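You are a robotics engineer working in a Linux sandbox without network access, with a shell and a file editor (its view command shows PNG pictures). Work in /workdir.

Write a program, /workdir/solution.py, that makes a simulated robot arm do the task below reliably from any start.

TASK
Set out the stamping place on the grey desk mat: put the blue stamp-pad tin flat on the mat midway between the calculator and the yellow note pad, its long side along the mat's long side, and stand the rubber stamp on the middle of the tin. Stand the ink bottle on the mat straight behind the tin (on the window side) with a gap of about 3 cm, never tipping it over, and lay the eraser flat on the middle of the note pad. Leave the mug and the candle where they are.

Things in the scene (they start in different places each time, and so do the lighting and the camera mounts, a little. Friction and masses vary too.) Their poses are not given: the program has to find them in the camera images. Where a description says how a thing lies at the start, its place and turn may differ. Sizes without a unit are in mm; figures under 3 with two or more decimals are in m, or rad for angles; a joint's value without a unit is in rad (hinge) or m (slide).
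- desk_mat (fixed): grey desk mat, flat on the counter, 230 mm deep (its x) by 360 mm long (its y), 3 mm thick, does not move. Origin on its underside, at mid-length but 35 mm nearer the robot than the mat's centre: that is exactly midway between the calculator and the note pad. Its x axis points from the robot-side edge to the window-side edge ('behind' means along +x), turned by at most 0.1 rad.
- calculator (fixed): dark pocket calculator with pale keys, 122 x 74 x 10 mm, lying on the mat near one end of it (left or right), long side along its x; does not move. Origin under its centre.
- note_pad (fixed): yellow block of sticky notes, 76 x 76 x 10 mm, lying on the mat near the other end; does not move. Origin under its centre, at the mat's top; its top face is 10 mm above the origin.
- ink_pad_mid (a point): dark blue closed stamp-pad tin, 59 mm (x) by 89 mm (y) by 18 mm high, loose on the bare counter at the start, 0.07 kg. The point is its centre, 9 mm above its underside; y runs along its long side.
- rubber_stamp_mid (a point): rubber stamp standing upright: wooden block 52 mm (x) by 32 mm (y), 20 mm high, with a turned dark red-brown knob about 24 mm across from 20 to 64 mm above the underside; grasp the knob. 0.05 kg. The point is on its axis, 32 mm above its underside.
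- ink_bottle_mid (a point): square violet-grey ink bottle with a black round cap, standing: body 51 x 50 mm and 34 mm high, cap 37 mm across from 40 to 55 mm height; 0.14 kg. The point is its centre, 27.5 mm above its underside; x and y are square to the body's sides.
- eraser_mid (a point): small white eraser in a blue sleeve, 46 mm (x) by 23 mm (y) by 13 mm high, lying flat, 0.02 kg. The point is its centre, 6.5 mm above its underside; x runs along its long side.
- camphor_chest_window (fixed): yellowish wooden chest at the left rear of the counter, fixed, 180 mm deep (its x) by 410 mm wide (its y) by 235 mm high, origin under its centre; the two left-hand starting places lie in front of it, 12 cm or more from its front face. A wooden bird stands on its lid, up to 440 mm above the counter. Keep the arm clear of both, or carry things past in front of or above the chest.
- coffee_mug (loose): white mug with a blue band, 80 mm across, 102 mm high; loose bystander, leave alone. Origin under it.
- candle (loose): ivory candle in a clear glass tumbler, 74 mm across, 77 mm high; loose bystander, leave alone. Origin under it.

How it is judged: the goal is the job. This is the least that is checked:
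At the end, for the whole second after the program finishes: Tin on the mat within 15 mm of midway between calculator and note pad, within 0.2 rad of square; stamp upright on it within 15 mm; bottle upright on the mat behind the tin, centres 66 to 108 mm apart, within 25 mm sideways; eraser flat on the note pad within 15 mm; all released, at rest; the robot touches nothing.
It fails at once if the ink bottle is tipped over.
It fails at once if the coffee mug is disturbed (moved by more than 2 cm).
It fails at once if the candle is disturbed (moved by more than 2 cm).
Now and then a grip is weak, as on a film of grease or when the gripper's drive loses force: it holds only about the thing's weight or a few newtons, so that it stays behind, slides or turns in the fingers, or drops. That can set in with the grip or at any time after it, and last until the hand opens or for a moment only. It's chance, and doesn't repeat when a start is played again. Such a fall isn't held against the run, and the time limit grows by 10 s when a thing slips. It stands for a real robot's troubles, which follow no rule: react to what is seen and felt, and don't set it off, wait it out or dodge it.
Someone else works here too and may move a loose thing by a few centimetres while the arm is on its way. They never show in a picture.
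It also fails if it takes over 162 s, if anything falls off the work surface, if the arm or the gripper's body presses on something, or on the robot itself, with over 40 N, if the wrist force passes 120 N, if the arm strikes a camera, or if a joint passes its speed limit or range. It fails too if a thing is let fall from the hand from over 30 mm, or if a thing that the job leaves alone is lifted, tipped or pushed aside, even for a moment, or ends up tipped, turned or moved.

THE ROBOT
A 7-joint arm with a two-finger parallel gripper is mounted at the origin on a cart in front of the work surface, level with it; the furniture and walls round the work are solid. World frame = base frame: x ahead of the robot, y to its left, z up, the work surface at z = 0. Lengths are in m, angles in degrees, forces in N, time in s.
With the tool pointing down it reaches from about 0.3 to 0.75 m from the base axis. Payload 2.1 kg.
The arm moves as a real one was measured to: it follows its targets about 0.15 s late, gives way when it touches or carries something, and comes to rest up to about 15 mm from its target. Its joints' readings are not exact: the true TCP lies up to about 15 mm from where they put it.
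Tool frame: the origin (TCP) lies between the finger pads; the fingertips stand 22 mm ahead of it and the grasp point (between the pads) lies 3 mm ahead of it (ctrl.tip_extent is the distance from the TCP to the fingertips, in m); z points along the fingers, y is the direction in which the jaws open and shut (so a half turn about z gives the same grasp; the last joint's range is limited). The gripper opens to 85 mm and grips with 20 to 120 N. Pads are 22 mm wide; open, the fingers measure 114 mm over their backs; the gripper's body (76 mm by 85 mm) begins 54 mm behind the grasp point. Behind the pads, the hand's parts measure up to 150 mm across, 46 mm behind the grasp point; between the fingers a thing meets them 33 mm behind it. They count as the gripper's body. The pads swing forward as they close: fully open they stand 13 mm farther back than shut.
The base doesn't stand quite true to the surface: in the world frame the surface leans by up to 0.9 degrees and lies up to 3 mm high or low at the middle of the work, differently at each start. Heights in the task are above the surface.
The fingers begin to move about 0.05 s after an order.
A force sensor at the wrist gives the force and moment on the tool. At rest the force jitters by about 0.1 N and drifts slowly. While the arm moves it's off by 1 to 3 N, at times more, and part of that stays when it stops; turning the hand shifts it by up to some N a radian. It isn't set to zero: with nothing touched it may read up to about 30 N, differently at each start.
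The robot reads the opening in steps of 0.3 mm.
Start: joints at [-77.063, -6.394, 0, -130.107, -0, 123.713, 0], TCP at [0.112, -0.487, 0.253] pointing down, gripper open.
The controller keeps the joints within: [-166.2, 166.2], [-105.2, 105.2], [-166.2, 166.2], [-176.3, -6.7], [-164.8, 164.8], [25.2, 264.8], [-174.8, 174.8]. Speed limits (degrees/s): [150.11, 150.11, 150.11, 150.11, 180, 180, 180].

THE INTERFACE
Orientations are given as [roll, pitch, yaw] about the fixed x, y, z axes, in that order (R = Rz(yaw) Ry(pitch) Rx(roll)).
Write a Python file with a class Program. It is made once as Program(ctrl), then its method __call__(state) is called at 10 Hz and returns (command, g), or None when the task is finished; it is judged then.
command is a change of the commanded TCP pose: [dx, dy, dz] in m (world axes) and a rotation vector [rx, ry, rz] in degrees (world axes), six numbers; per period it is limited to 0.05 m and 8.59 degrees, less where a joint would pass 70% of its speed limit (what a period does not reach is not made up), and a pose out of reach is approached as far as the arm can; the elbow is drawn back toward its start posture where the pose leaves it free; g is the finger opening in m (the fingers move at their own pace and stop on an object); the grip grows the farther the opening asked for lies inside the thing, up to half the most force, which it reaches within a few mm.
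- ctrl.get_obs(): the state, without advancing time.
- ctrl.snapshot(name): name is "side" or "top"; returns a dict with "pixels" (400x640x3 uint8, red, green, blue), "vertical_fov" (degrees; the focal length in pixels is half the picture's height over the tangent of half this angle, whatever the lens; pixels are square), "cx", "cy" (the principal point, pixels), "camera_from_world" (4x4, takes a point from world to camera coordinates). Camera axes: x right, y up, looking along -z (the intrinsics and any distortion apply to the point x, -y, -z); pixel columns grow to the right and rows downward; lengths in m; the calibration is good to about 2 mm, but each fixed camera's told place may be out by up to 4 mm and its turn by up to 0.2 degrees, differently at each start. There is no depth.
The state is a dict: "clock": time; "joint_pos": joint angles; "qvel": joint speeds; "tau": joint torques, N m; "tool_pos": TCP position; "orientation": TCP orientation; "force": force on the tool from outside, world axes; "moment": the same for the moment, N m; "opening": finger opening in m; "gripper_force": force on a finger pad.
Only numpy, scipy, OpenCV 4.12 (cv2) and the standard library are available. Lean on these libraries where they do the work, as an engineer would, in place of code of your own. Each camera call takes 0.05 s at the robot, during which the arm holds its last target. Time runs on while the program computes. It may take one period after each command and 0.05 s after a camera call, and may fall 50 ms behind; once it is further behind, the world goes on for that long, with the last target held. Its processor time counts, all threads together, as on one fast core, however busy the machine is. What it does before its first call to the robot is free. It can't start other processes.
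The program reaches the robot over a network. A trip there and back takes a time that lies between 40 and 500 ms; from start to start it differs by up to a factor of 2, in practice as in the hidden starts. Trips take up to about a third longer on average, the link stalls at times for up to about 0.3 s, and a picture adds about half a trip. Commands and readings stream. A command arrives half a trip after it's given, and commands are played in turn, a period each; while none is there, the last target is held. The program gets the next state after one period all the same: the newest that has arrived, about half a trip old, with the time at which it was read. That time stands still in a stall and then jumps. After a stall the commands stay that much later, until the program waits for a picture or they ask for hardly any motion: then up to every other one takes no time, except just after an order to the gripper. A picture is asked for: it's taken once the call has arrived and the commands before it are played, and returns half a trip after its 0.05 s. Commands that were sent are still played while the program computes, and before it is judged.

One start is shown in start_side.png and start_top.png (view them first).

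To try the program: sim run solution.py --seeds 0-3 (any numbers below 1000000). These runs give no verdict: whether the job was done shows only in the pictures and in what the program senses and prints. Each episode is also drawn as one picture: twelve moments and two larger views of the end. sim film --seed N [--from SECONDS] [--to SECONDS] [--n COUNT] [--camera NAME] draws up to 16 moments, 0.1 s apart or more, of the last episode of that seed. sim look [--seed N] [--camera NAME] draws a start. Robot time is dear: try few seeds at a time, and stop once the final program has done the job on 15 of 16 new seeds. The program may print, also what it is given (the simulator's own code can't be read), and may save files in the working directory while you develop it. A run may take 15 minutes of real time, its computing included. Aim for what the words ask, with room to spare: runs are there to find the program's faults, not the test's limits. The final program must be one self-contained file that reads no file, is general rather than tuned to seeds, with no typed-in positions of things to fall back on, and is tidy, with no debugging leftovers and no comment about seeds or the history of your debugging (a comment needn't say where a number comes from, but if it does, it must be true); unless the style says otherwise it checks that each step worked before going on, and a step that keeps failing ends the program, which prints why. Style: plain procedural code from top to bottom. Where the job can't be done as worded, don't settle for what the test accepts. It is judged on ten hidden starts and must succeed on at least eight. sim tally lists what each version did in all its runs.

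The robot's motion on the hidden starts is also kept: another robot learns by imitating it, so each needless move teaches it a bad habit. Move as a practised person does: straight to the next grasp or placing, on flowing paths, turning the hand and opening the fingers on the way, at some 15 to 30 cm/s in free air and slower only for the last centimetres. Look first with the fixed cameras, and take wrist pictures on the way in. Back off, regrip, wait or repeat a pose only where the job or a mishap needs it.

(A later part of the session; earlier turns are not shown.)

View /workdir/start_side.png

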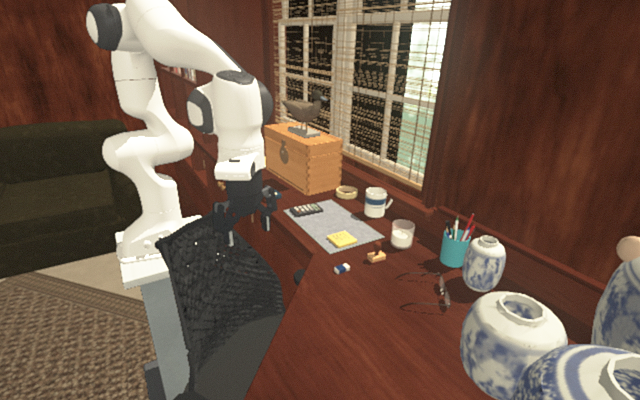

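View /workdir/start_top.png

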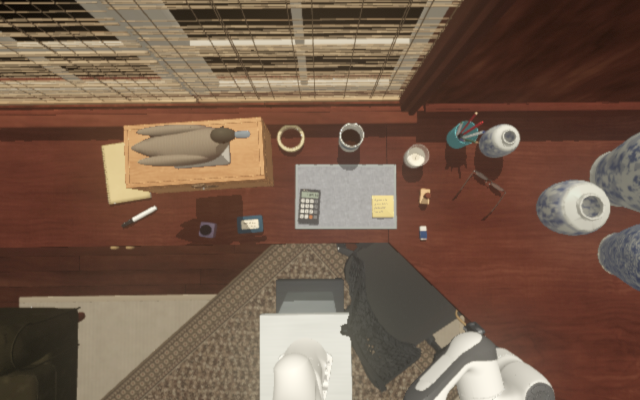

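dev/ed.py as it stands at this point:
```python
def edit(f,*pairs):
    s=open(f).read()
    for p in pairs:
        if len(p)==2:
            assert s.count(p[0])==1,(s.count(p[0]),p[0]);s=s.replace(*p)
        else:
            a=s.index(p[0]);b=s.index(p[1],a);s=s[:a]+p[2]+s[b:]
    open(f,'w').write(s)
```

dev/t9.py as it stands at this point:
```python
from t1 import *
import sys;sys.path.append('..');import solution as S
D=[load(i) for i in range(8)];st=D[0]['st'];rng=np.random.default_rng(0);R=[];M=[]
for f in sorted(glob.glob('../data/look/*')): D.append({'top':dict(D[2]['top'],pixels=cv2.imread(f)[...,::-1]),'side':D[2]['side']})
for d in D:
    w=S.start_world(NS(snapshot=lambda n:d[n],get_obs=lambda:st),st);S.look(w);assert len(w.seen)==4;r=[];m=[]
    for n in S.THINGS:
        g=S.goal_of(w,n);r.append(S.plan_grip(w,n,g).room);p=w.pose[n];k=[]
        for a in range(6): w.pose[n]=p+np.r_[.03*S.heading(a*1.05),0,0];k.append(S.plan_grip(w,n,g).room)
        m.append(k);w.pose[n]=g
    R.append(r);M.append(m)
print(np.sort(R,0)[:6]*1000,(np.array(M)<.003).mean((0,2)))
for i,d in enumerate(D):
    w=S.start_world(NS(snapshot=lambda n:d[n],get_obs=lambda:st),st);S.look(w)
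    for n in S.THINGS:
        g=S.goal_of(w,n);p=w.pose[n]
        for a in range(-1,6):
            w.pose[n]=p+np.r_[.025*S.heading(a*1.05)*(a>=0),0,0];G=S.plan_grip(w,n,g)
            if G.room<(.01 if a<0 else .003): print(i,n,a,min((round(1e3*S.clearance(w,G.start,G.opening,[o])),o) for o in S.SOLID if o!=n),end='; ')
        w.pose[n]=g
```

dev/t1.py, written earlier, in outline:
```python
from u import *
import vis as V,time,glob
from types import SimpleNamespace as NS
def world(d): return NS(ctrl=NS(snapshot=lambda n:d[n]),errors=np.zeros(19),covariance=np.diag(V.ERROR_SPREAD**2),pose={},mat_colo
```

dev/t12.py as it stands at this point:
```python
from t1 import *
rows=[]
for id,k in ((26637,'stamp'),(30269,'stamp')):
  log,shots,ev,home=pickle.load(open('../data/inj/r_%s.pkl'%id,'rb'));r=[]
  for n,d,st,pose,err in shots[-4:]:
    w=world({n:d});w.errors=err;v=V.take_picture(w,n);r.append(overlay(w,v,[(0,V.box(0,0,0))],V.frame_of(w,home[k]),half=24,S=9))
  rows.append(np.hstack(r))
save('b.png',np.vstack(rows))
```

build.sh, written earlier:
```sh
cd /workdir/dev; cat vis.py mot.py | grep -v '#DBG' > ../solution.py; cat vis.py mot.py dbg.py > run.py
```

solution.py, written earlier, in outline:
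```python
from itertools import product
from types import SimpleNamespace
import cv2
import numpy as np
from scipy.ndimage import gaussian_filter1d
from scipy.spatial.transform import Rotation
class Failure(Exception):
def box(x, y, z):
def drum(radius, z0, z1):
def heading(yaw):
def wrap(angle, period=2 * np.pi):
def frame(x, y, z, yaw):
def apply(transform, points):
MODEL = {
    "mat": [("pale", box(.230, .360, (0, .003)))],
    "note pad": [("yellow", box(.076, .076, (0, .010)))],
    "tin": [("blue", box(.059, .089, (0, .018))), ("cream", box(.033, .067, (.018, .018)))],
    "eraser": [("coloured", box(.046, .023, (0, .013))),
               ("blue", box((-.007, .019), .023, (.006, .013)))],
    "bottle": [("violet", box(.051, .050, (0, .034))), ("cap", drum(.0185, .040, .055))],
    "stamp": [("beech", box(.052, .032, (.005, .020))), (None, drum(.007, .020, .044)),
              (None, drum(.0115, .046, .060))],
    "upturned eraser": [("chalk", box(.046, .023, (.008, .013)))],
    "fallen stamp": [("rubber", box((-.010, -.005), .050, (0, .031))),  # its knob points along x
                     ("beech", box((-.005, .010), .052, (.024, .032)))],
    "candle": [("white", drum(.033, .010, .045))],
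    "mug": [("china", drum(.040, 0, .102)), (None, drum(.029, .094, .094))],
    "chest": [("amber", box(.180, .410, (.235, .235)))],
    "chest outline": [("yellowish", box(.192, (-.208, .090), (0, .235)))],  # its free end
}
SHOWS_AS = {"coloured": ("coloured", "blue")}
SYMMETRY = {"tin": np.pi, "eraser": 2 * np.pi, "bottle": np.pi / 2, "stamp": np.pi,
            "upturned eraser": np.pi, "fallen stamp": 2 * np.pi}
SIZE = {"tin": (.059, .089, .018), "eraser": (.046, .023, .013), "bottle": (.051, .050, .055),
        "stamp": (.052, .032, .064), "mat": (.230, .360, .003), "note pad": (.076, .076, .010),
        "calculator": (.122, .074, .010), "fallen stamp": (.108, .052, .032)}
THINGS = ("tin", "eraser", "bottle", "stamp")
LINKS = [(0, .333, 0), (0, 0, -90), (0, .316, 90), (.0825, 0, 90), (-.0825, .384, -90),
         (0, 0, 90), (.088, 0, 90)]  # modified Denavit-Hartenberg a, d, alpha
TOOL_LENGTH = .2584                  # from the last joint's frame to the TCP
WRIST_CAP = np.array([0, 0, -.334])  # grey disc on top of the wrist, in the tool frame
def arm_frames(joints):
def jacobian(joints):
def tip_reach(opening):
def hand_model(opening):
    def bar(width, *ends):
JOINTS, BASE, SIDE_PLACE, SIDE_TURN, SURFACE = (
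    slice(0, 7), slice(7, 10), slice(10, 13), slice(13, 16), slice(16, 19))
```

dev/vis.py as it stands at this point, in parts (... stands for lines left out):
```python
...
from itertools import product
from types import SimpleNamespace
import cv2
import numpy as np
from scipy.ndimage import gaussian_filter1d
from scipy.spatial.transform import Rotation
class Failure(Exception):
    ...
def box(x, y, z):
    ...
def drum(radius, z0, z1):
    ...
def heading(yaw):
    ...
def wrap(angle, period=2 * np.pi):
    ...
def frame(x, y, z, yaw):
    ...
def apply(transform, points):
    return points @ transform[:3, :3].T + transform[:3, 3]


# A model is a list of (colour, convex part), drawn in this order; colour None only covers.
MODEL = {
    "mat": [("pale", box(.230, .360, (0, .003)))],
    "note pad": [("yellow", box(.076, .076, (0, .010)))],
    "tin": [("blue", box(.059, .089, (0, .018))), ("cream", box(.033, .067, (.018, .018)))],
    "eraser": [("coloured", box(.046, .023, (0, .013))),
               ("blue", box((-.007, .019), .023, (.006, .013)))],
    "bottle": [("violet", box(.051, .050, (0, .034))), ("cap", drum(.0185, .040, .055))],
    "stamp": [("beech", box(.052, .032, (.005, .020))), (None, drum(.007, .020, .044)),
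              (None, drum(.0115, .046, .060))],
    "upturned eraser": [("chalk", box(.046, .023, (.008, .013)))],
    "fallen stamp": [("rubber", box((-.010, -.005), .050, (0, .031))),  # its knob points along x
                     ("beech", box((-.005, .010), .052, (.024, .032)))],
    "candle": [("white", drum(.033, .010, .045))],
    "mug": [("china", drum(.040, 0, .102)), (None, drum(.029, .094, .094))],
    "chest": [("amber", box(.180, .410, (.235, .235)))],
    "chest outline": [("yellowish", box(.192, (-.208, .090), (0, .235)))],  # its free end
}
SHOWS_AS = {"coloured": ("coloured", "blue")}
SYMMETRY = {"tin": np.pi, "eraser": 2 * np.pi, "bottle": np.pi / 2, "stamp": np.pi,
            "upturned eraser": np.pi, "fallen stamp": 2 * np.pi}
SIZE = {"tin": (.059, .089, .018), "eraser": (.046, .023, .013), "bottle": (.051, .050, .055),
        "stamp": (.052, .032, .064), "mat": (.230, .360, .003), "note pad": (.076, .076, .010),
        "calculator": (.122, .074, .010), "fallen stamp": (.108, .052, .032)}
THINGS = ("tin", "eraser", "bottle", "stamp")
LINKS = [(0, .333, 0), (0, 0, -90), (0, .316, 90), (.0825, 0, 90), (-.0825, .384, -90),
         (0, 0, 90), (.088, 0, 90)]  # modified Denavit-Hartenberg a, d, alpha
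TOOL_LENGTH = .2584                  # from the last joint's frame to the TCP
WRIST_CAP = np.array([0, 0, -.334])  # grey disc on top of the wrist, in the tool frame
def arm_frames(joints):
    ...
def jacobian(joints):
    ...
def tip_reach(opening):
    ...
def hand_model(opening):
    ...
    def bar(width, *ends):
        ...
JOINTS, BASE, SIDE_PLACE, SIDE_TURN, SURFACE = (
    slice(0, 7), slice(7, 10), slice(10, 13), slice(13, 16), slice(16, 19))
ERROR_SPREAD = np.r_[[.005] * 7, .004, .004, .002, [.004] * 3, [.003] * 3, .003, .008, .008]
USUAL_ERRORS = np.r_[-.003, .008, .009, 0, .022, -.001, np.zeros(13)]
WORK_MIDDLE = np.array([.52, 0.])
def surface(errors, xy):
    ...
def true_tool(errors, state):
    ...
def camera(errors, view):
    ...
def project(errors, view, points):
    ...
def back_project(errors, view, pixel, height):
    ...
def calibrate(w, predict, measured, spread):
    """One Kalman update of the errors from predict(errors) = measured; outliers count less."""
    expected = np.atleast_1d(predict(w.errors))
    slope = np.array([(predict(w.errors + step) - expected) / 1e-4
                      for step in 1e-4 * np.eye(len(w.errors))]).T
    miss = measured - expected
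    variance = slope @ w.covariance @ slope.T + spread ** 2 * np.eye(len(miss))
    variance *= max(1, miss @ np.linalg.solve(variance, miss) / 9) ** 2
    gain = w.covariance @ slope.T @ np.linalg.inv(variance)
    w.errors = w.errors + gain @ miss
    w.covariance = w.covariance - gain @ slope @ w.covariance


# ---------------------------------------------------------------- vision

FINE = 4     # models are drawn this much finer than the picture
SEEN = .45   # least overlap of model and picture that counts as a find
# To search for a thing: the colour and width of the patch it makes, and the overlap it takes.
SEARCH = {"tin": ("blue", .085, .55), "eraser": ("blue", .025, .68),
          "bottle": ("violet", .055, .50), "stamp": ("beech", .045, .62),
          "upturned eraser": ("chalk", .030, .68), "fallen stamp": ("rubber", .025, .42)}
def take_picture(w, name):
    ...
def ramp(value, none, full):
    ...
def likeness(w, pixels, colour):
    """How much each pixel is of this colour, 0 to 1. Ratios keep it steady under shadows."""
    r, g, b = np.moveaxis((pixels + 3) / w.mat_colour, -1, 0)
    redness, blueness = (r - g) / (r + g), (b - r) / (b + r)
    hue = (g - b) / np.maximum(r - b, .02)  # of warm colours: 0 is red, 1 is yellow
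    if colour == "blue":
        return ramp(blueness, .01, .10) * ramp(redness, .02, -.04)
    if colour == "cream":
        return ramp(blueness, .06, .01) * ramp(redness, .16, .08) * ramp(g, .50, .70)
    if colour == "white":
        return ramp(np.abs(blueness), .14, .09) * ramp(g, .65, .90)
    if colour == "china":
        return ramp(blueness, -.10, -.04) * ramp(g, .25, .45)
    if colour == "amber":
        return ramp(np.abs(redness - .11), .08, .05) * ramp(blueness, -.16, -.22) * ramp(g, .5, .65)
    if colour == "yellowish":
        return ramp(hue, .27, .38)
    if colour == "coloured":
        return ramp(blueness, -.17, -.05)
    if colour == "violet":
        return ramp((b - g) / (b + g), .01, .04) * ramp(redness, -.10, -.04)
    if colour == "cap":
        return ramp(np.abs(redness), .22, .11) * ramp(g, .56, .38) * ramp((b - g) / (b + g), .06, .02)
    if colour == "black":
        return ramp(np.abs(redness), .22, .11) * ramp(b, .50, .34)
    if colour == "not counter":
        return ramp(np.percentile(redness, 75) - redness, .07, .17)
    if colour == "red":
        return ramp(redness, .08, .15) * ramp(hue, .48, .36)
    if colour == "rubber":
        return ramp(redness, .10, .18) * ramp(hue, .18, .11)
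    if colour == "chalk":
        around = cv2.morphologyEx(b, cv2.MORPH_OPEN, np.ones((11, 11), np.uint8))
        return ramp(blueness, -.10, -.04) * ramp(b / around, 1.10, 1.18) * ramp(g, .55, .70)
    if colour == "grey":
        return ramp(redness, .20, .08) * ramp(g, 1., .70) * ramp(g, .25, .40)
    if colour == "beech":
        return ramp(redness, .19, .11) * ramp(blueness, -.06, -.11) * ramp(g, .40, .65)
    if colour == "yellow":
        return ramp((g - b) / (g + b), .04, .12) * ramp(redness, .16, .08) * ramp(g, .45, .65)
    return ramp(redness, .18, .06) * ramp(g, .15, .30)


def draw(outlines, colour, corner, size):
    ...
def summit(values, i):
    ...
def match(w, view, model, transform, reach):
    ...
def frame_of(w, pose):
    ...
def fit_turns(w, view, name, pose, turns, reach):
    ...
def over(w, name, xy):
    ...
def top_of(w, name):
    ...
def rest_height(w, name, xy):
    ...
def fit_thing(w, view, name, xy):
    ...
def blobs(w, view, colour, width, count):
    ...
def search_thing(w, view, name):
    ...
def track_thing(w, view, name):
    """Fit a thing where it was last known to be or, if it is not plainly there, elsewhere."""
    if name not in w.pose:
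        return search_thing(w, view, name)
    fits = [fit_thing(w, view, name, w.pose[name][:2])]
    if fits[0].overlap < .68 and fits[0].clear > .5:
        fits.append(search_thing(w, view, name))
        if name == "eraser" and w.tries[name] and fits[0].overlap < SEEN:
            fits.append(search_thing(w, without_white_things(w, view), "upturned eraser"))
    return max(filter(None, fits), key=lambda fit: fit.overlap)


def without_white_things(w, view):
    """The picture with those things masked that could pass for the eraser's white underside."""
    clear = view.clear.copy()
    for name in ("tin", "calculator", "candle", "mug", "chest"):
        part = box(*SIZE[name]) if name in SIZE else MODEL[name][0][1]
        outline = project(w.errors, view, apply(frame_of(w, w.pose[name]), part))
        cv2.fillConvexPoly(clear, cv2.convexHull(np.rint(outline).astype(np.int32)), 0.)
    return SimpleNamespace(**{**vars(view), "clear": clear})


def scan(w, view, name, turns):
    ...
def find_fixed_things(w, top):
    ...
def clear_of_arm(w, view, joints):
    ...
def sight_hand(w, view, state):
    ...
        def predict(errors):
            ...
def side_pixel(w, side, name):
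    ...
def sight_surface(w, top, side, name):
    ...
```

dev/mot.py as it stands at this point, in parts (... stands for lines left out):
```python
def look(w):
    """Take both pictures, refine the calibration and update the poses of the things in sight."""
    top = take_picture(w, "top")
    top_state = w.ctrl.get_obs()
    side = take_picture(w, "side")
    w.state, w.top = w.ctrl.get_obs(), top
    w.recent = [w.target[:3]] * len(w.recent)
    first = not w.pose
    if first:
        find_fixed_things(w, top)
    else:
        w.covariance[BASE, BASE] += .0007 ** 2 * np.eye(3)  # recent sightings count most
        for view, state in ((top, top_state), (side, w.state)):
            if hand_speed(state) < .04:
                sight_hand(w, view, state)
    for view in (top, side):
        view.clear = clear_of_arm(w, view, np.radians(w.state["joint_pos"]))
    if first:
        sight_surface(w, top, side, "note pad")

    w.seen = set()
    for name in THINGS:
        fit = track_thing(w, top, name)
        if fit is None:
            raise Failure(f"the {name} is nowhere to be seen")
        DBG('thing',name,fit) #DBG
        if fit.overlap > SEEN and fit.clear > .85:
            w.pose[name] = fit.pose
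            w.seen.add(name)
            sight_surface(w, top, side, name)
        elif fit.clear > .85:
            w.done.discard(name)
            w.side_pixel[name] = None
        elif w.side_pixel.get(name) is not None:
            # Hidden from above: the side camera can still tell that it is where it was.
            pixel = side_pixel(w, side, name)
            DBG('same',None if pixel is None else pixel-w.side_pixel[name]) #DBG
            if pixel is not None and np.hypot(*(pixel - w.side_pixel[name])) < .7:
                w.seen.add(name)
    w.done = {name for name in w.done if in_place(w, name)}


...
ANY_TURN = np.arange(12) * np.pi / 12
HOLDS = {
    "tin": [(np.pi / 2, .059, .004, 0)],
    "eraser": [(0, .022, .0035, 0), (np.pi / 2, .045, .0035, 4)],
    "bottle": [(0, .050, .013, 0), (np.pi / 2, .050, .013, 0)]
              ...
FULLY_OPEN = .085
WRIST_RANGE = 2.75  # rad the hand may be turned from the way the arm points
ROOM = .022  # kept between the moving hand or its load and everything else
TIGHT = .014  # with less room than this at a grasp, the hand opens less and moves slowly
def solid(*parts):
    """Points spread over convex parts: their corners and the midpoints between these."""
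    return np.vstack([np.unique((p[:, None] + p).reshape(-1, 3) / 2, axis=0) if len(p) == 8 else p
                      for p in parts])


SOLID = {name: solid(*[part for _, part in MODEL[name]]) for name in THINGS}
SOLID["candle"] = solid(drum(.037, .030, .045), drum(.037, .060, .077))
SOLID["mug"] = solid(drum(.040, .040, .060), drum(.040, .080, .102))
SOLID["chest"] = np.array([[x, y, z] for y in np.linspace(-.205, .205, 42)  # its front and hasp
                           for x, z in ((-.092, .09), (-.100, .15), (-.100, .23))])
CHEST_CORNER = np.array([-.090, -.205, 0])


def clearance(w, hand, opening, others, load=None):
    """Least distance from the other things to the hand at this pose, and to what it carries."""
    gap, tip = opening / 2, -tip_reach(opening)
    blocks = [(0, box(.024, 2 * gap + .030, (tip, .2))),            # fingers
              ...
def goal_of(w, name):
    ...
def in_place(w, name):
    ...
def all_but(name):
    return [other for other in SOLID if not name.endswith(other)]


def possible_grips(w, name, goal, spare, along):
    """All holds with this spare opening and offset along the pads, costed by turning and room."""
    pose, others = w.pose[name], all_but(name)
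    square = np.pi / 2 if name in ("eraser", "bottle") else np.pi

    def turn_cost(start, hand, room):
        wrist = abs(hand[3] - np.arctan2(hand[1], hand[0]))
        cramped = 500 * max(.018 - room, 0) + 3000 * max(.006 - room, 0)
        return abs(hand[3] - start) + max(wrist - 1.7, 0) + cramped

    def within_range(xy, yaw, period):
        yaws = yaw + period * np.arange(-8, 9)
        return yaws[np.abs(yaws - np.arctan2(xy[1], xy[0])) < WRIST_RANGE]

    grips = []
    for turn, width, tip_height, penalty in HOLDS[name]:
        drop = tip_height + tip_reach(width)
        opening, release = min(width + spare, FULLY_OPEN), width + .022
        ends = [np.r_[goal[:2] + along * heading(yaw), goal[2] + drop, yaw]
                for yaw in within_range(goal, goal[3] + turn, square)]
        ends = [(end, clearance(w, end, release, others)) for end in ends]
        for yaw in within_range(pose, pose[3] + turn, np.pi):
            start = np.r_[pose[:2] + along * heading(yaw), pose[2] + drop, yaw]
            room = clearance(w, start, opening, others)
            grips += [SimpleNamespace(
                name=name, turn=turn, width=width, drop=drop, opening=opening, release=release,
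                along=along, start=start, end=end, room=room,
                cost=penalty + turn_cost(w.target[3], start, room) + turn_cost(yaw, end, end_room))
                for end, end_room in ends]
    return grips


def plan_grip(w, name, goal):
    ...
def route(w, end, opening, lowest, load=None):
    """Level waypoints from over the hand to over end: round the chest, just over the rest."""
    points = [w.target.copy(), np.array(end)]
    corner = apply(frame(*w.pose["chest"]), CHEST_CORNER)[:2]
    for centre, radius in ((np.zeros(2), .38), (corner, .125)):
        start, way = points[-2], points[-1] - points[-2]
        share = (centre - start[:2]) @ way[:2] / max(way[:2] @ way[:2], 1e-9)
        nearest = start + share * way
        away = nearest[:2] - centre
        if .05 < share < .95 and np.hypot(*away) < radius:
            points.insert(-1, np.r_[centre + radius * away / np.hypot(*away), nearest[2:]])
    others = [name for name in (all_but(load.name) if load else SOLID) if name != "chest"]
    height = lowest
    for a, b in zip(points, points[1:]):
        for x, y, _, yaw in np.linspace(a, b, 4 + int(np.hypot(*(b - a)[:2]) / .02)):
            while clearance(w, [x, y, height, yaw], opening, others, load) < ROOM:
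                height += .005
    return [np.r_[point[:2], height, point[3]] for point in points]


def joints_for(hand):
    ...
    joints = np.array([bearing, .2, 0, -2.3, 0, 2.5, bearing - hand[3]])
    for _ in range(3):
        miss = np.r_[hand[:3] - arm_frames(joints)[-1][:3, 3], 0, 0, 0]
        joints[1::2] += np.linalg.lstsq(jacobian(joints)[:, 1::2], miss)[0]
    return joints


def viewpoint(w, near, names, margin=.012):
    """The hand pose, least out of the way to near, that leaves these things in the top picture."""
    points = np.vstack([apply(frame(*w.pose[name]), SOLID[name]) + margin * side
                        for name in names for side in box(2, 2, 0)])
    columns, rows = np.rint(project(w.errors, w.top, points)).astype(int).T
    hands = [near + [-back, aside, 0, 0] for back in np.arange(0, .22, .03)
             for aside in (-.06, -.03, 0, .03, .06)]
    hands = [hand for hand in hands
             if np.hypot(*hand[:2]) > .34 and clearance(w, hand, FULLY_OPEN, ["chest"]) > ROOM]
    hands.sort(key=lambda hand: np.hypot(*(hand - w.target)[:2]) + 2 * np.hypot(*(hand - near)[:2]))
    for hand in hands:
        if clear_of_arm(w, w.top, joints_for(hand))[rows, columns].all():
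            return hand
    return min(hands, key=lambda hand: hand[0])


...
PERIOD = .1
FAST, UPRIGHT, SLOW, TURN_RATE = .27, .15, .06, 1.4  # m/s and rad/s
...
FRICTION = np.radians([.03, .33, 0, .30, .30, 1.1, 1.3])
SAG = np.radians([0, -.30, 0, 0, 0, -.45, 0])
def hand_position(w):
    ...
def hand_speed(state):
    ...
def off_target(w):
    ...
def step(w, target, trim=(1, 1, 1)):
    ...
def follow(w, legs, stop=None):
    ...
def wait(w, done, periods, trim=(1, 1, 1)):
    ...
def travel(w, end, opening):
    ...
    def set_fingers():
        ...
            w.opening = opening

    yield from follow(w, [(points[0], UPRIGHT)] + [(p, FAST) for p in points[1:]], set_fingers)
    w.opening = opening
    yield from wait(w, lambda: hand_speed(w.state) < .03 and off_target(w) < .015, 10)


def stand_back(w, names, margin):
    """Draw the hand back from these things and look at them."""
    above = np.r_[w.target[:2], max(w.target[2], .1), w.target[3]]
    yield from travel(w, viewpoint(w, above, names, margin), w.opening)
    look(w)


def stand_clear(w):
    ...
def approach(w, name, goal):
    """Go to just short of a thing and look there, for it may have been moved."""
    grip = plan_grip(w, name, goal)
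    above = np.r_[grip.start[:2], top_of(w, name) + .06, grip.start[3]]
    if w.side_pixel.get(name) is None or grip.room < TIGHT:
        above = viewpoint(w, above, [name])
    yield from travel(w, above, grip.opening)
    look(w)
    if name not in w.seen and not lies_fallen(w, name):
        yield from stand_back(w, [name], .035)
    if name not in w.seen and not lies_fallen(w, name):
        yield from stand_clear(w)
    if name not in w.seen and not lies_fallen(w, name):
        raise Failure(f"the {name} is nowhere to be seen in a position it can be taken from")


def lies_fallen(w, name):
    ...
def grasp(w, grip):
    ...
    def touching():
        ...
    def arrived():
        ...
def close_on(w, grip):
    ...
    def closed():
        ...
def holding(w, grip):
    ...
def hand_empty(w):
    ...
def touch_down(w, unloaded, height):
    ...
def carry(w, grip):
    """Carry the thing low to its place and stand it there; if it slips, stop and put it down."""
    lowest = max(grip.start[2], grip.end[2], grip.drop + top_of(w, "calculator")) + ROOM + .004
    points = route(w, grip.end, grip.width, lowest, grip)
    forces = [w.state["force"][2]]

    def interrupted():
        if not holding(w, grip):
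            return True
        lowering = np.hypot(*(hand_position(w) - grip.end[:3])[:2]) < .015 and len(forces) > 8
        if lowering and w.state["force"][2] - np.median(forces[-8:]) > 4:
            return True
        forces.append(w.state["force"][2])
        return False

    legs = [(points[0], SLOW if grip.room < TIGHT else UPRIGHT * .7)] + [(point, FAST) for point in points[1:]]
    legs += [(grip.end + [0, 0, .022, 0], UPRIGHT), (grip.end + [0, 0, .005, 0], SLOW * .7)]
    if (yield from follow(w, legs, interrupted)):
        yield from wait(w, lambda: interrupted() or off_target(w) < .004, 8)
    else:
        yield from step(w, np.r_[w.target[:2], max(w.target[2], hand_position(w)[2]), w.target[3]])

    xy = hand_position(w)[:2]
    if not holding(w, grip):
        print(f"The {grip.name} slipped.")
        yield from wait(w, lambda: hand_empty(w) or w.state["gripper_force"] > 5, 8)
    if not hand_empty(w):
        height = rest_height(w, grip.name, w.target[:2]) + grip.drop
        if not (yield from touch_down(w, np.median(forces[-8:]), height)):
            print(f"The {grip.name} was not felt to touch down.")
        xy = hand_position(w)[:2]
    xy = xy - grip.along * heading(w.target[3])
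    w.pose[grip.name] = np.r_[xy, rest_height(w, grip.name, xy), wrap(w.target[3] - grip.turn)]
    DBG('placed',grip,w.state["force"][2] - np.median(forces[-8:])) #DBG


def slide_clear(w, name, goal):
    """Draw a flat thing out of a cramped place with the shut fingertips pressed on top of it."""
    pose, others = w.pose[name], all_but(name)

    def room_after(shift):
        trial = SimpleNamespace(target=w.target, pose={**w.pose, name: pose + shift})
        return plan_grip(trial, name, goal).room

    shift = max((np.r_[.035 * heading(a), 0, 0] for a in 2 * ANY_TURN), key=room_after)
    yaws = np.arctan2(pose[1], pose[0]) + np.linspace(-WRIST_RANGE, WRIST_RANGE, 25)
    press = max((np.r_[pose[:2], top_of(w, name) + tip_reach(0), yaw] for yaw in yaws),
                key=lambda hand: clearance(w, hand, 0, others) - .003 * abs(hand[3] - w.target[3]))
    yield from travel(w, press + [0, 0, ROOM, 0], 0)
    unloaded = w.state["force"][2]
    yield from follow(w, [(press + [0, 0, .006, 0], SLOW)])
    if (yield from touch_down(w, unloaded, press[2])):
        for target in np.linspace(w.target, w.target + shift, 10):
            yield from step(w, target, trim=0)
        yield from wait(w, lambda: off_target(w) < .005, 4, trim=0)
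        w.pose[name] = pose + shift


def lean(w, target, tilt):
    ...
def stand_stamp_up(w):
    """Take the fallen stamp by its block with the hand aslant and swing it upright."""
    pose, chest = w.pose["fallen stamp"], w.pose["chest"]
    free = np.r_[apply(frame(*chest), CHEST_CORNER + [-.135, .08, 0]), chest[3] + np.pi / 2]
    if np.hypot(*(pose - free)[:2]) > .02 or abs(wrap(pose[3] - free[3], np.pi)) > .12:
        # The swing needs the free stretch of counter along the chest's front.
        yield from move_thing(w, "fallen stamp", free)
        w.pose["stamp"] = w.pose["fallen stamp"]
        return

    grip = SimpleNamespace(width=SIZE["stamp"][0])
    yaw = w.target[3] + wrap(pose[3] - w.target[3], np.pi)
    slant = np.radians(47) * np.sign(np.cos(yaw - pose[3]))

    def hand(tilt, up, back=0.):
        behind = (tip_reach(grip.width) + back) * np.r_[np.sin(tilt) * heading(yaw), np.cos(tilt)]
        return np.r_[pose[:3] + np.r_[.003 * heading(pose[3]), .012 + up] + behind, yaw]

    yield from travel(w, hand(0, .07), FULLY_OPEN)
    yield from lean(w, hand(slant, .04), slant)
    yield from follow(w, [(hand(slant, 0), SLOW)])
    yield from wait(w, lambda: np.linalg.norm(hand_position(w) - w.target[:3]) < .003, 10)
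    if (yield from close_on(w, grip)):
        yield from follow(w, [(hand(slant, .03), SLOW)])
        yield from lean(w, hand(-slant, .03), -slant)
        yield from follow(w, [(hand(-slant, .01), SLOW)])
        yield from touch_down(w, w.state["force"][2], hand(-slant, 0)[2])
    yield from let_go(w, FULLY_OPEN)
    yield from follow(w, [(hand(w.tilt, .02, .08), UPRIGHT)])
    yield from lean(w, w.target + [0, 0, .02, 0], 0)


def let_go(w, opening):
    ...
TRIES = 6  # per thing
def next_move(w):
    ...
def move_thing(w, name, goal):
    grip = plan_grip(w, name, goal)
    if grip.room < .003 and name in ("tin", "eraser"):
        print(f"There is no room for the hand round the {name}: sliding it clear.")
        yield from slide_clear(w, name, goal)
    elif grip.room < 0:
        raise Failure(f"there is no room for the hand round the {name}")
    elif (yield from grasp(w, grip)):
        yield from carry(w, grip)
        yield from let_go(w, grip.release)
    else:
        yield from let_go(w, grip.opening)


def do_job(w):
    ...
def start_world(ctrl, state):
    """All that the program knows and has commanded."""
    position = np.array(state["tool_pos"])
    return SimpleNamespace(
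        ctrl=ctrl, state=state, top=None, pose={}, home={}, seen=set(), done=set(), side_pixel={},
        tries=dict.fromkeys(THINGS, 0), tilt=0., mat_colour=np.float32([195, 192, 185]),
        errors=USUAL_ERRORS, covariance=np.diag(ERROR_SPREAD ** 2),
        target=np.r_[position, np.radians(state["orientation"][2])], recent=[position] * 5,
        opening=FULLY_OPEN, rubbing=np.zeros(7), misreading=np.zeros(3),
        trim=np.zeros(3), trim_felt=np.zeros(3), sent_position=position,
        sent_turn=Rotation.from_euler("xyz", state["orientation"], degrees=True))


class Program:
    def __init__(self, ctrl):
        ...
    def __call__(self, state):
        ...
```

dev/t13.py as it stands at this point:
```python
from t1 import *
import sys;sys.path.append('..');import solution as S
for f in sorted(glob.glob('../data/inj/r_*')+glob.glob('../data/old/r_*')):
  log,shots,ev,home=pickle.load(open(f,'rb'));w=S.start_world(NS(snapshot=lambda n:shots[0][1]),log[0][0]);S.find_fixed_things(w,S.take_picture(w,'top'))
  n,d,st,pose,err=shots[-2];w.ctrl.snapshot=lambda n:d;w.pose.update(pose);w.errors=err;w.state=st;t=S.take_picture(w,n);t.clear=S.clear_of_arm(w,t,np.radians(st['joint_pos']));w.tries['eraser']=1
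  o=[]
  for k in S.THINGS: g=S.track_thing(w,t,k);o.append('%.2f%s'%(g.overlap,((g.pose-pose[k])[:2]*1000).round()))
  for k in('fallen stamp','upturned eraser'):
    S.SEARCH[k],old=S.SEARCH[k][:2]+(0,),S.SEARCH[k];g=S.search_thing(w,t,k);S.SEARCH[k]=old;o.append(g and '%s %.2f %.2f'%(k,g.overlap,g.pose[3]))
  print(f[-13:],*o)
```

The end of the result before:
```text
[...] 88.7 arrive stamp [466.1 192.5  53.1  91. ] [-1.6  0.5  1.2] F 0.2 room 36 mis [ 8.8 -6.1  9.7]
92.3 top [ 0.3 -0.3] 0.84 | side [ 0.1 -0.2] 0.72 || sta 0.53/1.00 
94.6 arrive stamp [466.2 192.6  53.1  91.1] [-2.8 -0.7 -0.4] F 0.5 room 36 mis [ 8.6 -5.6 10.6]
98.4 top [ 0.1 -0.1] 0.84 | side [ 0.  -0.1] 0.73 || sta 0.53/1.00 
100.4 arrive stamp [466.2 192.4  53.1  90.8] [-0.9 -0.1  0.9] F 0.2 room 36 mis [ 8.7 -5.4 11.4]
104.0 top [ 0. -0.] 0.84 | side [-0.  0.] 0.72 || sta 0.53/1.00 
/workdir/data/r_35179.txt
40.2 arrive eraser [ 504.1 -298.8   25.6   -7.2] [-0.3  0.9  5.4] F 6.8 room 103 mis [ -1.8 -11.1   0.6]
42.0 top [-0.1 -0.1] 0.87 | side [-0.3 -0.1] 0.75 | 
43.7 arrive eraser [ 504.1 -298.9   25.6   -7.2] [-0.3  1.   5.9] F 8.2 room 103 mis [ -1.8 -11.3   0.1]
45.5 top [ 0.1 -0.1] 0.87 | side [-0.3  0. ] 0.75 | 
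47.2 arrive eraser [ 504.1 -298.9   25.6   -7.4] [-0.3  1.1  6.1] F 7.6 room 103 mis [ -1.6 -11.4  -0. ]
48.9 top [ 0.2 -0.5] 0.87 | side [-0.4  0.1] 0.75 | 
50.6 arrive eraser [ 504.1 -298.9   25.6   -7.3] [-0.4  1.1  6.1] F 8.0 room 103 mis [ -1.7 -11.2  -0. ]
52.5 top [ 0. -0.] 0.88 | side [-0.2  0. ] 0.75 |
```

```bash
cd /workdir/dev; for f in ../data/r_*.pkl; do cp $f ../data/inj/r_2$(basename $f); done; python3 - <<'E'
from ed import edit
edit('vis.py',('''    "fallen stamp": [("rubber"''','''    "candle": [(''','''    "fallen stamp": [("beech", box((-.005, .010), .052, (0, .032))),  # its knob points along x
                     ("rubber", box((-.010, -.005), .050, (0, .031))),
                     ("beech", box((-.005, .010), .052, (.032, .032)))],
'''))
edit('mot.py',
('''        if fit.overlap > SEEN and fit.clear > .85:''','''        if name == "stamp" and w.tries[name] and fit.overlap < .68:
            fallen = search_thing(w, top, "fallen stamp")
            if fallen and fallen.overlap > fit.overlap and fallen.clear > .9:
                w.pose["stamp"] = w.pose["fallen stamp"] = fallen.pose
                w.seen.add("fallen stamp")
                w.done.discard(name)
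                continue
        if fit.overlap > SEEN and fit.clear > .85:'''),
('''    if name not in w.seen and not lies_fallen''','def grasp','''    forms = {name, "fallen " + name}
    if not forms & w.seen:
        yield from stand_back(w, [name], .035)
    if not forms & w.seen:
        yield from stand_clear(w)
    if not forms & w.seen:
        raise Failure(f"the {name} is nowhere to be seen in a position it can be taken from")


'''),
('viewpoint(w, above, [name])','viewpoint(w, above, [name], .035 if w.tries[name] else .012)'),('names, margin=.012)','names, margin)'),
('CHEST_CORNER = ','''STANDING = tuple(SOLID)
LEDGES = ("calculator", "note pad")  # only in the way of fingertips reaching down beside them
SOLID.update({name: np.array(list(product(*[np.linspace(-.5, .5, 9)] * 2, [1]))) * SIZE[name]
              for name in LEDGES})
CHEST_CORNER = '''),
('for other in SOLID if not name.ends','for other in STANDING if not name.ends'),('if load else SOLID)','if load else STANDING)'),
('''    square = np''','''    ledges = [ledge for ledge in LEDGES if top_of(w, ledge) > pose[2] + .005]
    square = np'''),
('clearance(w, start, opening, others)\n','clearance(w, start, opening, others + ledges)\n'),
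('''        drop = tip_height''','''        penalty += 10 * w.failed_holds.count((name, turn))
        drop = tip_height'''),
('''    else:
        yield from let_go(w, grip.opening)''','''    else:
        w.failed_holds.append((name, grip.turn))
        yield from let_go(w, grip.opening)'''),
('tilt=0., mat_colour','failed_holds=[], tilt=0.,\n        mat_colour'),
('''    def room_after''','''    yaws = np.arctan2(pose''','''    def merit(shift):
        trial = SimpleNamespace(**{**vars(w), "pose": {**w.pose, name: pose + shift}})
        off_middle = abs(pose[0] + shift[0] - WORK_MIDDLE[0])  # keeps it from the counter's edge
        return min(plan_grip(trial, name, goal).room, ROOM) - .05 * off_middle

    shift = max((np.r_[.035 * heading(angle), 0, 0] for angle in 2 * ANY_TURN), key=merit)
'''),
('''    forces = [w.state["force"][2]]
''','''    forces, trail = [w.state["force"][2]], [grip.start[:2]] * 2
'''),
('''        forces.append(w.state["force"][2])
''','''        forces.append(w.state["force"][2])
        trail.append(hand_position(w)[:2])
'''),
('''    xy = hand_position(w)[:2]
    if not holding''','''    xy = trail[-2]  # about where it was when it fell, if it did
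    if not holding'''))
E
sh build.sh; python3 t9.py | head -6; python3 t13.py | head -7;  cat run.py inj.py > force.py; cd ..; rm data/r_*; sim run dev/force.py --seeds 17,19,20,21
```

```text
[[ 6.92 13.35 15.24 10.57]
 [11.86 14.85 18.48 22.92]
 [14.77 17.49 19.82 25.22]
 [15.69 18.15 20.17 29.18]
 [15.94 18.35 20.43 30.36]
 [16.11 19.2  20.99 33.69]] [0.05 0.01 0.   0.  ]
j/r_26637.pkl 0.84[-0.  0.] 0.72[0. 0.] 0.64[ 0. -0.] 0.09[ -7. -22.] fallen stamp 0.73 1.61 upturned eraser 0.70 1.56
_2r_26637.pkl 0.67[-0. -0.] 0.72[-0. -0.] 0.66[-0. -0.] 0.57[-4.  3.] fallen stamp 0.17 0.27 upturned eraser 0.70 1.65
_2r_30269.pkl 0.84[-0. -0.] 0.80[0. 0.] 0.68[ 0. -0.] 0.53[-0. -0.] fallen stamp 0.26 4.74 upturned eraser 0.80 -0.08
_2r_35179.pkl 0.82[0. 0.] 0.80[-0. -0.] 0.67[0. 0.] 0.86[-0.  0.] fallen stamp 0.06 4.15 upturned eraser 0.72 1.48
j/r_30269.pkl 0.84[-0.  0.] 0.89[ 21. -75.] 0.67[-0.  0.] 0.00[28. 27.] fallen stamp 0.67 4.48 upturned eraser 0.89 0.28
j/r_33547.pkl 0.69[ 0. -0.] 0.72[0. 0.] 0.63[0. 0.] 0.54[-3. -2.] fallen stamp 0.13 4.19 upturned eraser 0.77 1.54
j/r_40422.pkl 0.68[ 0. -0.] 0.86[-3. -1.] 0.65[0. 0.] 0.63[-0.  0.] fallen stamp 0.17 4.98 upturned eraser 0.82 1.58
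seed 17: ran (74.93 s, 2.55 s of it while the program computed)
  peaks (forces smoothed over 0.04 s; joint_speed as a share of its limit): {'wrist_N': 12.32, 'joint_speed': 0.51}
  printed:
    inject tin 6 10.1
    The tin slipped.
    inject eraser 9 28.1
    The eraser slipped.
    inject bottle 11 44.0
    inject stamp 7 53.0
    The stamp slipped.
    The stamp lies on its side.
    inject fallen stamp 14 66.7
    The fallen stamp slipped.
    Stopped: the stamp is nowhere to be seen in a position it can be taken from.
    30269 tin [ 3.  -3.4] eraser [-0.2  1.8] bottle [-1.2  0.5] stamp [ -81.3 -181. ] yaw 0.012
seed 19: ran (69.92 s, 1.72 s of it while the program computed)
  peaks (forces smoothed over 0.04 s; joint_speed as a share of its limit): {'wrist_N': 12.68, 'joint_speed': 0.56}
  printed:
    inject tin 17 8.8
    The tin slipped.
    inject eraser 12 23.9
    The eraser slipped.
    inject bottle 7 39.3
    The bottle slipped.
    inject stamp 16 57.1
    The stamp slipped.
    The stamping place is set out.
    35179 tin [ 2.4 -2.2] eraser [ 1.8 -2.4] bottle [1.9 3.1] stamp [-0.6  6.4] yaw 0.071
seed 20: ran (57.71 s, 1.21 s of it while the program computed)
  peaks (forces smoothed over 0.04 s; joint_speed as a share of its limit): {'wrist_N': 14.32, 'joint_speed': 0.33}; upsets: ['ink_pad was moved 26 mm at 2.9 s']
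  printed:
    inject tin 7 11.4
    The tin slipped.
    inject eraser 2 29.8
    The eraser was not felt to touch down.
    inject bottle 2 42.5
    inject stamp 2 51.4
    The stamping place is set out.
    53330 tin [ 0.9 -0.1] eraser [ 2.  -3.3] bottle [-0.5  1.2] stamp [-6.5  4.9] yaw 0.026
seed 21: ran (61.82 s, 1.11 s of it while the program computed)
  peaks (forces smoothed over 0.04 s; joint_speed as a share of its limit): {'wrist_N': 12.66, 'joint_speed': 0.57}
  printed:
    inject tin 12 10.5
    The tin slipped.
    inject eraser 17 27.5
    inject bottle 7 33.3
    The bottle slipped.
    inject stamp 14 49.4
    The stamp slipped.
    The stamping place is set out.
    67738 tin [ 4.7 -1.8] eraser [1.5 1.5] bottle [0.2 3.4] stamp [1.3 3.6] yaw -0.017
seed 17 drawn, picture: /workdir/pics/film_39_17.png
seed 19 drawn, picture: /workdir/pics/film_39_19.png
seed 20 drawn, picture: /workdir/pics/film_39_20.png
seed 21 drawn, picture: /workdir/pics/film_39_21.png
4 run
```

```bash
cd /workdir/dev; cp ../data/r_30269.pkl ../data/inj/r_3r_30269.pkl; cat > t12.py <<'E'
from t1 import *
import sys;sys.path.append('..');import solution as S
rows=[]
for id,k in (('2r_30269','stamp'),('3r_30269','stamp')):
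  log,shots,ev,home=pickle.load(open('../data/inj/r_%s.pkl'%id,'rb'));r=[]
  w=S.start_world(NS(snapshot=lambda n:shots[0][1]),log[0][0]);S.find_fixed_things(w,S.take_picture(w,'top'))
  for n,d,st,pose,err in shots[-2:]:
    w.ctrl.snapshot=lambda n:d;w.errors=err;w.pose.update(pose);v=V.take_picture(w,n);r.append(overlay(w,v,[(0,V.box(0,0,0))],V.frame_of(w,pose[k]),half=40,S=7))
    if n=='top': print(S.fit_thing(w,v,'fallen stamp',pose[k][:2]))
  rows.append(np.hstack(r))
save('b.png',np.vstack(rows))
E
python3 t12.py
```

View /workdir/pics/b.png

```text
namespace(shift=array([-0.02, -0.01], dtype=float32), score=70.93832397460938, overlap=np.float32(0.26071897), clear=np.float32(1.0), pose=array([0.47, 0.19, 0.  , 4.74]))
namespace(shift=array([-2.  ,  0.55]), score=8.829085350036621, overlap=np.float32(0.0), clear=np.float32(1.0), pose=array([ 0.45, -0.3 ,  0.  ,  0.18]))
```

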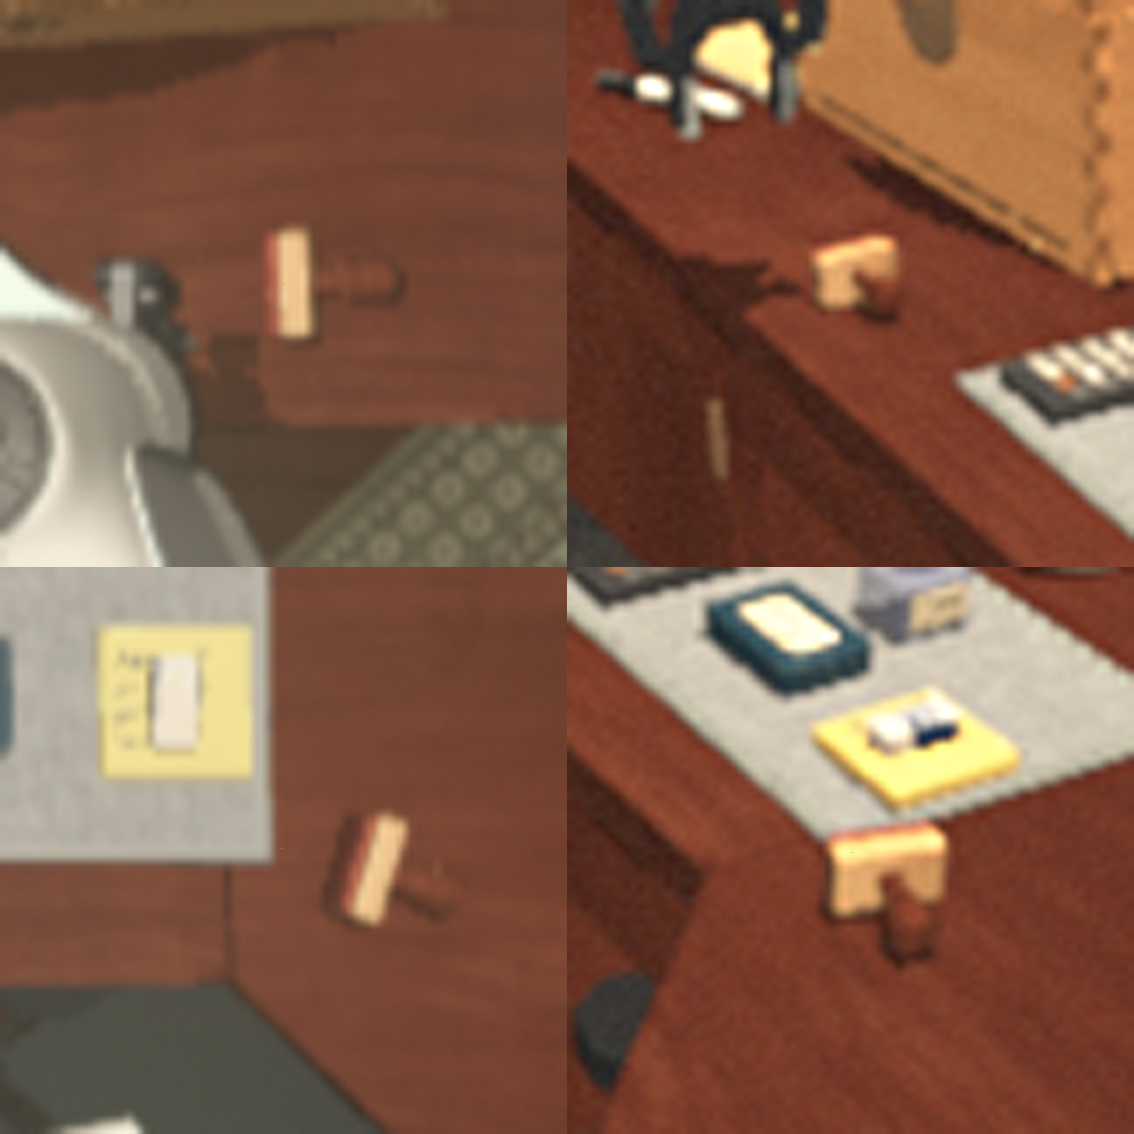

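```bash
cd /workdir/dev; python3 - <<'E'
from ed import edit
edit('vis.py',('''    "fallen stamp": [("beech"''','''    "candle": [(''','''    "fallen stamp": [("beech", box(.017, .052, (.030, .032)))],
'''),('("rubber", .025, .42)','("beech", .030, .60)'),
('''    if colour == "rubber":''','''    if colour == "chalk"''',''),
('def without_white','''def search_fallen_stamp(w, view):
    """The fit of the stamp on its side, its x from the crimson rubber to the knob, or None."""
    fit = search_thing(w, without_white_things(w, view), "fallen stamp")
    if fit is None:
        return None

    def crimson(side):
        strip = np.linspace([.011 * side, -.02, .031], [.011 * side, .02, .031], 9)
        pixels = project(w.errors, view, apply(frame_of(w, fit.pose), strip)).astype(np.float32)
        colours = cv2.remap(view.pixels, pixels[None], None, cv2.INTER_LINEAR)[0]
        return np.median(colours @ [.3, -1, .7])

    if crimson(1) > crimson(-1):
        fit.pose[3] += np.pi
    fit.pose[:2] -= .005 * heading(fit.pose[3])  # the block leans toward the knob
    return fit


def without_white'''),
("those things masked that could pass for the eraser's white underside","the pale things masked that could pass for an overturned one"))
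edit('mot.py',('search_thing(w, top, "fallen stamp")','search_fallen_stamp(w, top)'),('np.radians(47)','np.radians(48)'))
s=open('vis.py').read().replace('without_white_things','without_pale_things');open('vis.py','w').write(s)
edit('t13.py',("  for k in('fallen","  print(f[","  g=S.search_fallen_stamp(w,t);o.append(g and (g.overlap,g.clear,g.pose))\n"))
E
sh build.sh; python3 t13.py;  cat run.py inj.py > force.py; cd ..; rm data/r_*; sim run dev/force.py --seeds 17,18
```

```text
j/r_26637.pkl 0.84[-0.  0.] 0.72[0. 0.] 0.64[ 0. -0.] 0.09[ -7. -22.] (np.float32(0.6483739), np.float32(1.0), array([ 0.5 , -0.3 ,  0.01,  1.53]))
_2r_26637.pkl 0.67[-0. -0.] 0.72[-0. -0.] 0.66[-0. -0.] 0.57[-4.  3.] (np.float32(0.640514), np.float32(1.0), array([ 0.5 , -0.3 ,  0.01,  1.54]))
_2r_30269.pkl 0.84[-0. -0.] 0.80[0. 0.] 0.68[ 0. -0.] 0.53[-0. -0.] (np.float32(0.669649), np.float32(1.0), array([ 0.5 , -0.28,  0.01,  0.  ]))
_2r_35179.pkl 0.82[0. 0.] 0.80[-0. -0.] 0.67[0. 0.] 0.86[-0.  0.] (np.float32(0.6402546), np.float32(1.0), array([0.45, 0.19, 0.  , 1.16]))
j/r_30269.pkl 0.84[-0.  0.] 0.89[ 21. -75.] 0.67[-0.  0.] 0.00[28. 27.] (np.float32(0.74125224), np.float32(1.0), array([ 0.45, -0.56,  0.  ,  4.5 ]))
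j/r_33547.pkl 0.69[ 0. -0.] 0.72[0. 0.] 0.63[0. 0.] 0.54[-3. -2.] (np.float32(0.6812665), np.float32(1.0), array([ 0.51, -0.2 ,  0.01,  4.67]))
_3r_30269.pkl 0.83[ 0. -0.] 0.80[-0. -0.] 0.68[-0. -0.] 0.09[-20.  28.] (np.float32(0.6643575), np.float32(1.0), array([ 0.5 , -0.28,  0.01,  0.01]))
j/r_40422.pkl 0.68[ 0. -0.] 0.86[-3. -1.] 0.65[0. 0.] 0.63[-0.  0.] (np.float32(0.6243299), np.float32(1.0), array([0.58, 0.02, 0.01, 3.06]))
d/r_27144.pkl 0.63[ 1. -0.] 0.70[0. 0.] 0.70[-0. -0.] 0.65[2. 1.] (np.float32(0.63994086), np.float32(1.0), array([ 0.54, -0.02,  0.01,  1.56]))
d/r_27207.pkl 0.68[ 1. -0.] 0.77[-0. -0.] 0.68[ 0. -0.] 0.67[ 3. -1.] (np.float32(0.64097375), np.float32(1.0), array([ 0.5 , -0.23,  0.01, -0.04]))
d/r_27682.pkl 0.66[-1.  1.] 0.73[ 0. -0.] 0.68[-0. -0.] 0.64[-3.  6.] (np.float32(0.64579016), np.float32(1.0), array([ 0.56, -0.05,  0.01,  3.05]))
d/r_34505.pkl 0.69[ 0. -1.] 0.80[ 0. -0.] 0.64[ 0. -0.] 0.67[-0.  4.] (np.float32(0.6738966), np.float32(1.0), array([ 0.53, -0.24,  0.01, -0.01]))
d/r_35778.pkl 0.70[ 1. -0.] 0.76[-0. -0.] 0.62[0. 0.] 0.67[5. 3.] (np.float32(0.69538075), np.float32(1.0), array([0.54, 0.06, 0.01, 4.61]))
d/r_35840.pkl 0.66[-0.  0.] 0.76[0. 0.] 0.63[-0.  0.] 0.72[-3.  1.] (np.float32(0.66316265), np.float32(1.0), array([0.5 , 0.02, 0.01, 4.68]))
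d/r_36417.pkl 0.68[ 0. -1.] 0.72[ 0. -0.] 0.65[-0.  0.] 0.63[2. 2.] (np.float32(0.6769527), np.float32(1.0), array([ 0.53, -0.2 ,  0.01,  4.71]))
d/r_37746.pkl 0.69[ 0. -0.] 0.73[-0.  0.] 0.64[ 0. -0.] 0.62[0. 0.] (np.float32(0.6569469), np.float32(1.0), array([ 0.54, -0.2 ,  0.01,  4.72]))
d/r_40900.pkl 0.66[-1.  1.] 0.74[-0.  0.] 0.70[0. 0.] 0.69[-5.  5.] (np.float32(0.648159), np.float32(1.0), array([ 0.48, -0.01,  0.01,  0.02]))
d/r_47345.pkl 0.69[ 1. -0.] 0.74[ 0. -0.] 0.67[0. 0.] 0.70[-2.  1.] (np.float32(0.6388864), np.float32(1.0), array([ 0.51, -0.25,  0.01,  1.47]))
d/r_49443.pkl 0.61[0. 0.] 0.72[ 0. -0.] 0.65[ 0. -0.] 0.60[-1.  5.] (np.float32(0.7001535), np.float32(0.710534), array([0.82, 0.6 , 0.  , 3.19]))
d/r_58606.pkl 0.71[-0.  0.] 0.74[ 0. -0.] 0.65[0. 0.] 0.70[-1.  0.] (np.float32(0.6381888), np.float32(1.0), array([ 0.5 ,  0.07,  0.01, -0.04]))
d/r_65255.pkl 0.70[-1. -0.] 0.78[-0. -0.] 0.64[-0.  0.] 0.64[-0.  4.] (np.float32(0.6640154), np.float32(0.9082399), array([ 0.5 ,  0.04,  0.01, -0.08]))
d/r_65906.pkl 0.68[ 1. -0.] 0.78[-0.  0.] 0.68[0. 0.] 0.58[3. 0.] (np.float32(0.6190094), np.float32(0.9964864), array([ 0.55, -0.29,  0.01,  1.64]))
d/r_66453.pkl 0.70[-1. -0.] 0.78[-0. -0.] 0.65[-0.  0.] 0.65[-2.  2.] (np.float32(0.6242365), np.float32(1.0), array([ 0.58, -0.04,  0.01,  3.22]))
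seed 17: ran (35.78 s, 0.97 s of it while the program computed)
  peaks (forces smoothed over 0.04 s; joint_speed as a share of its limit): {'wrist_N': 12.28, 'joint_speed': 0.51}
  printed:
    inject tin 6 10.1
    The tin slipped.
    inject eraser 9 27.6
    The eraser slipped.
    Stopped: the eraser is nowhere to be seen in a position it can be taken from.
    30269 tin [ 3.1 -3.3] eraser [ 12.  -15.9] bottle [-126.8  316.2] stamp [ -85.5 -380.6] yaw 0.012
seed 18: ran (93.97 s, 1.89 s of it while the program computed)
  peaks (forces smoothed over 0.04 s; joint_speed as a share of its limit): {'wrist_N': 11.48, 'joint_speed': 0.57}; upsets: ['ink_pad was moved 35 mm at 5.7 s']
  printed:
    inject tin 6 11.4
    The tin slipped.
    inject eraser 16 29.5
    inject bottle 12 35.8
    The bottle slipped.
    inject stamp 8 51.9
    The stamp slipped.
    The stamp lies on its side.
    The fingers did not close on the fallen stamp as planned.
    The stamp lies on its side.
    The fingers did not close on the fallen stamp as planned.
    The stamp lies on its side.
    The fingers did not close on the fallen stamp as planned.
    The stamp lies on its side.
    The fingers did not close on the fallen stamp as planned.
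    The stamp lies on its side.
    The fingers did not close on the fallen stamp as planned.
    Stopped: the stamp is not in place after 6 tries.
    26637 tin [3.4 1. ] eraser [-1.8  6.5] bottle [1.1 0.3] stamp [ -31.3 -157.9] yaw -0.007
seed 17 drawn, picture: /workdir/pics/film_41_17.png
seed 18 drawn, picture: /workdir/pics/film_41_18.png
2 run
```

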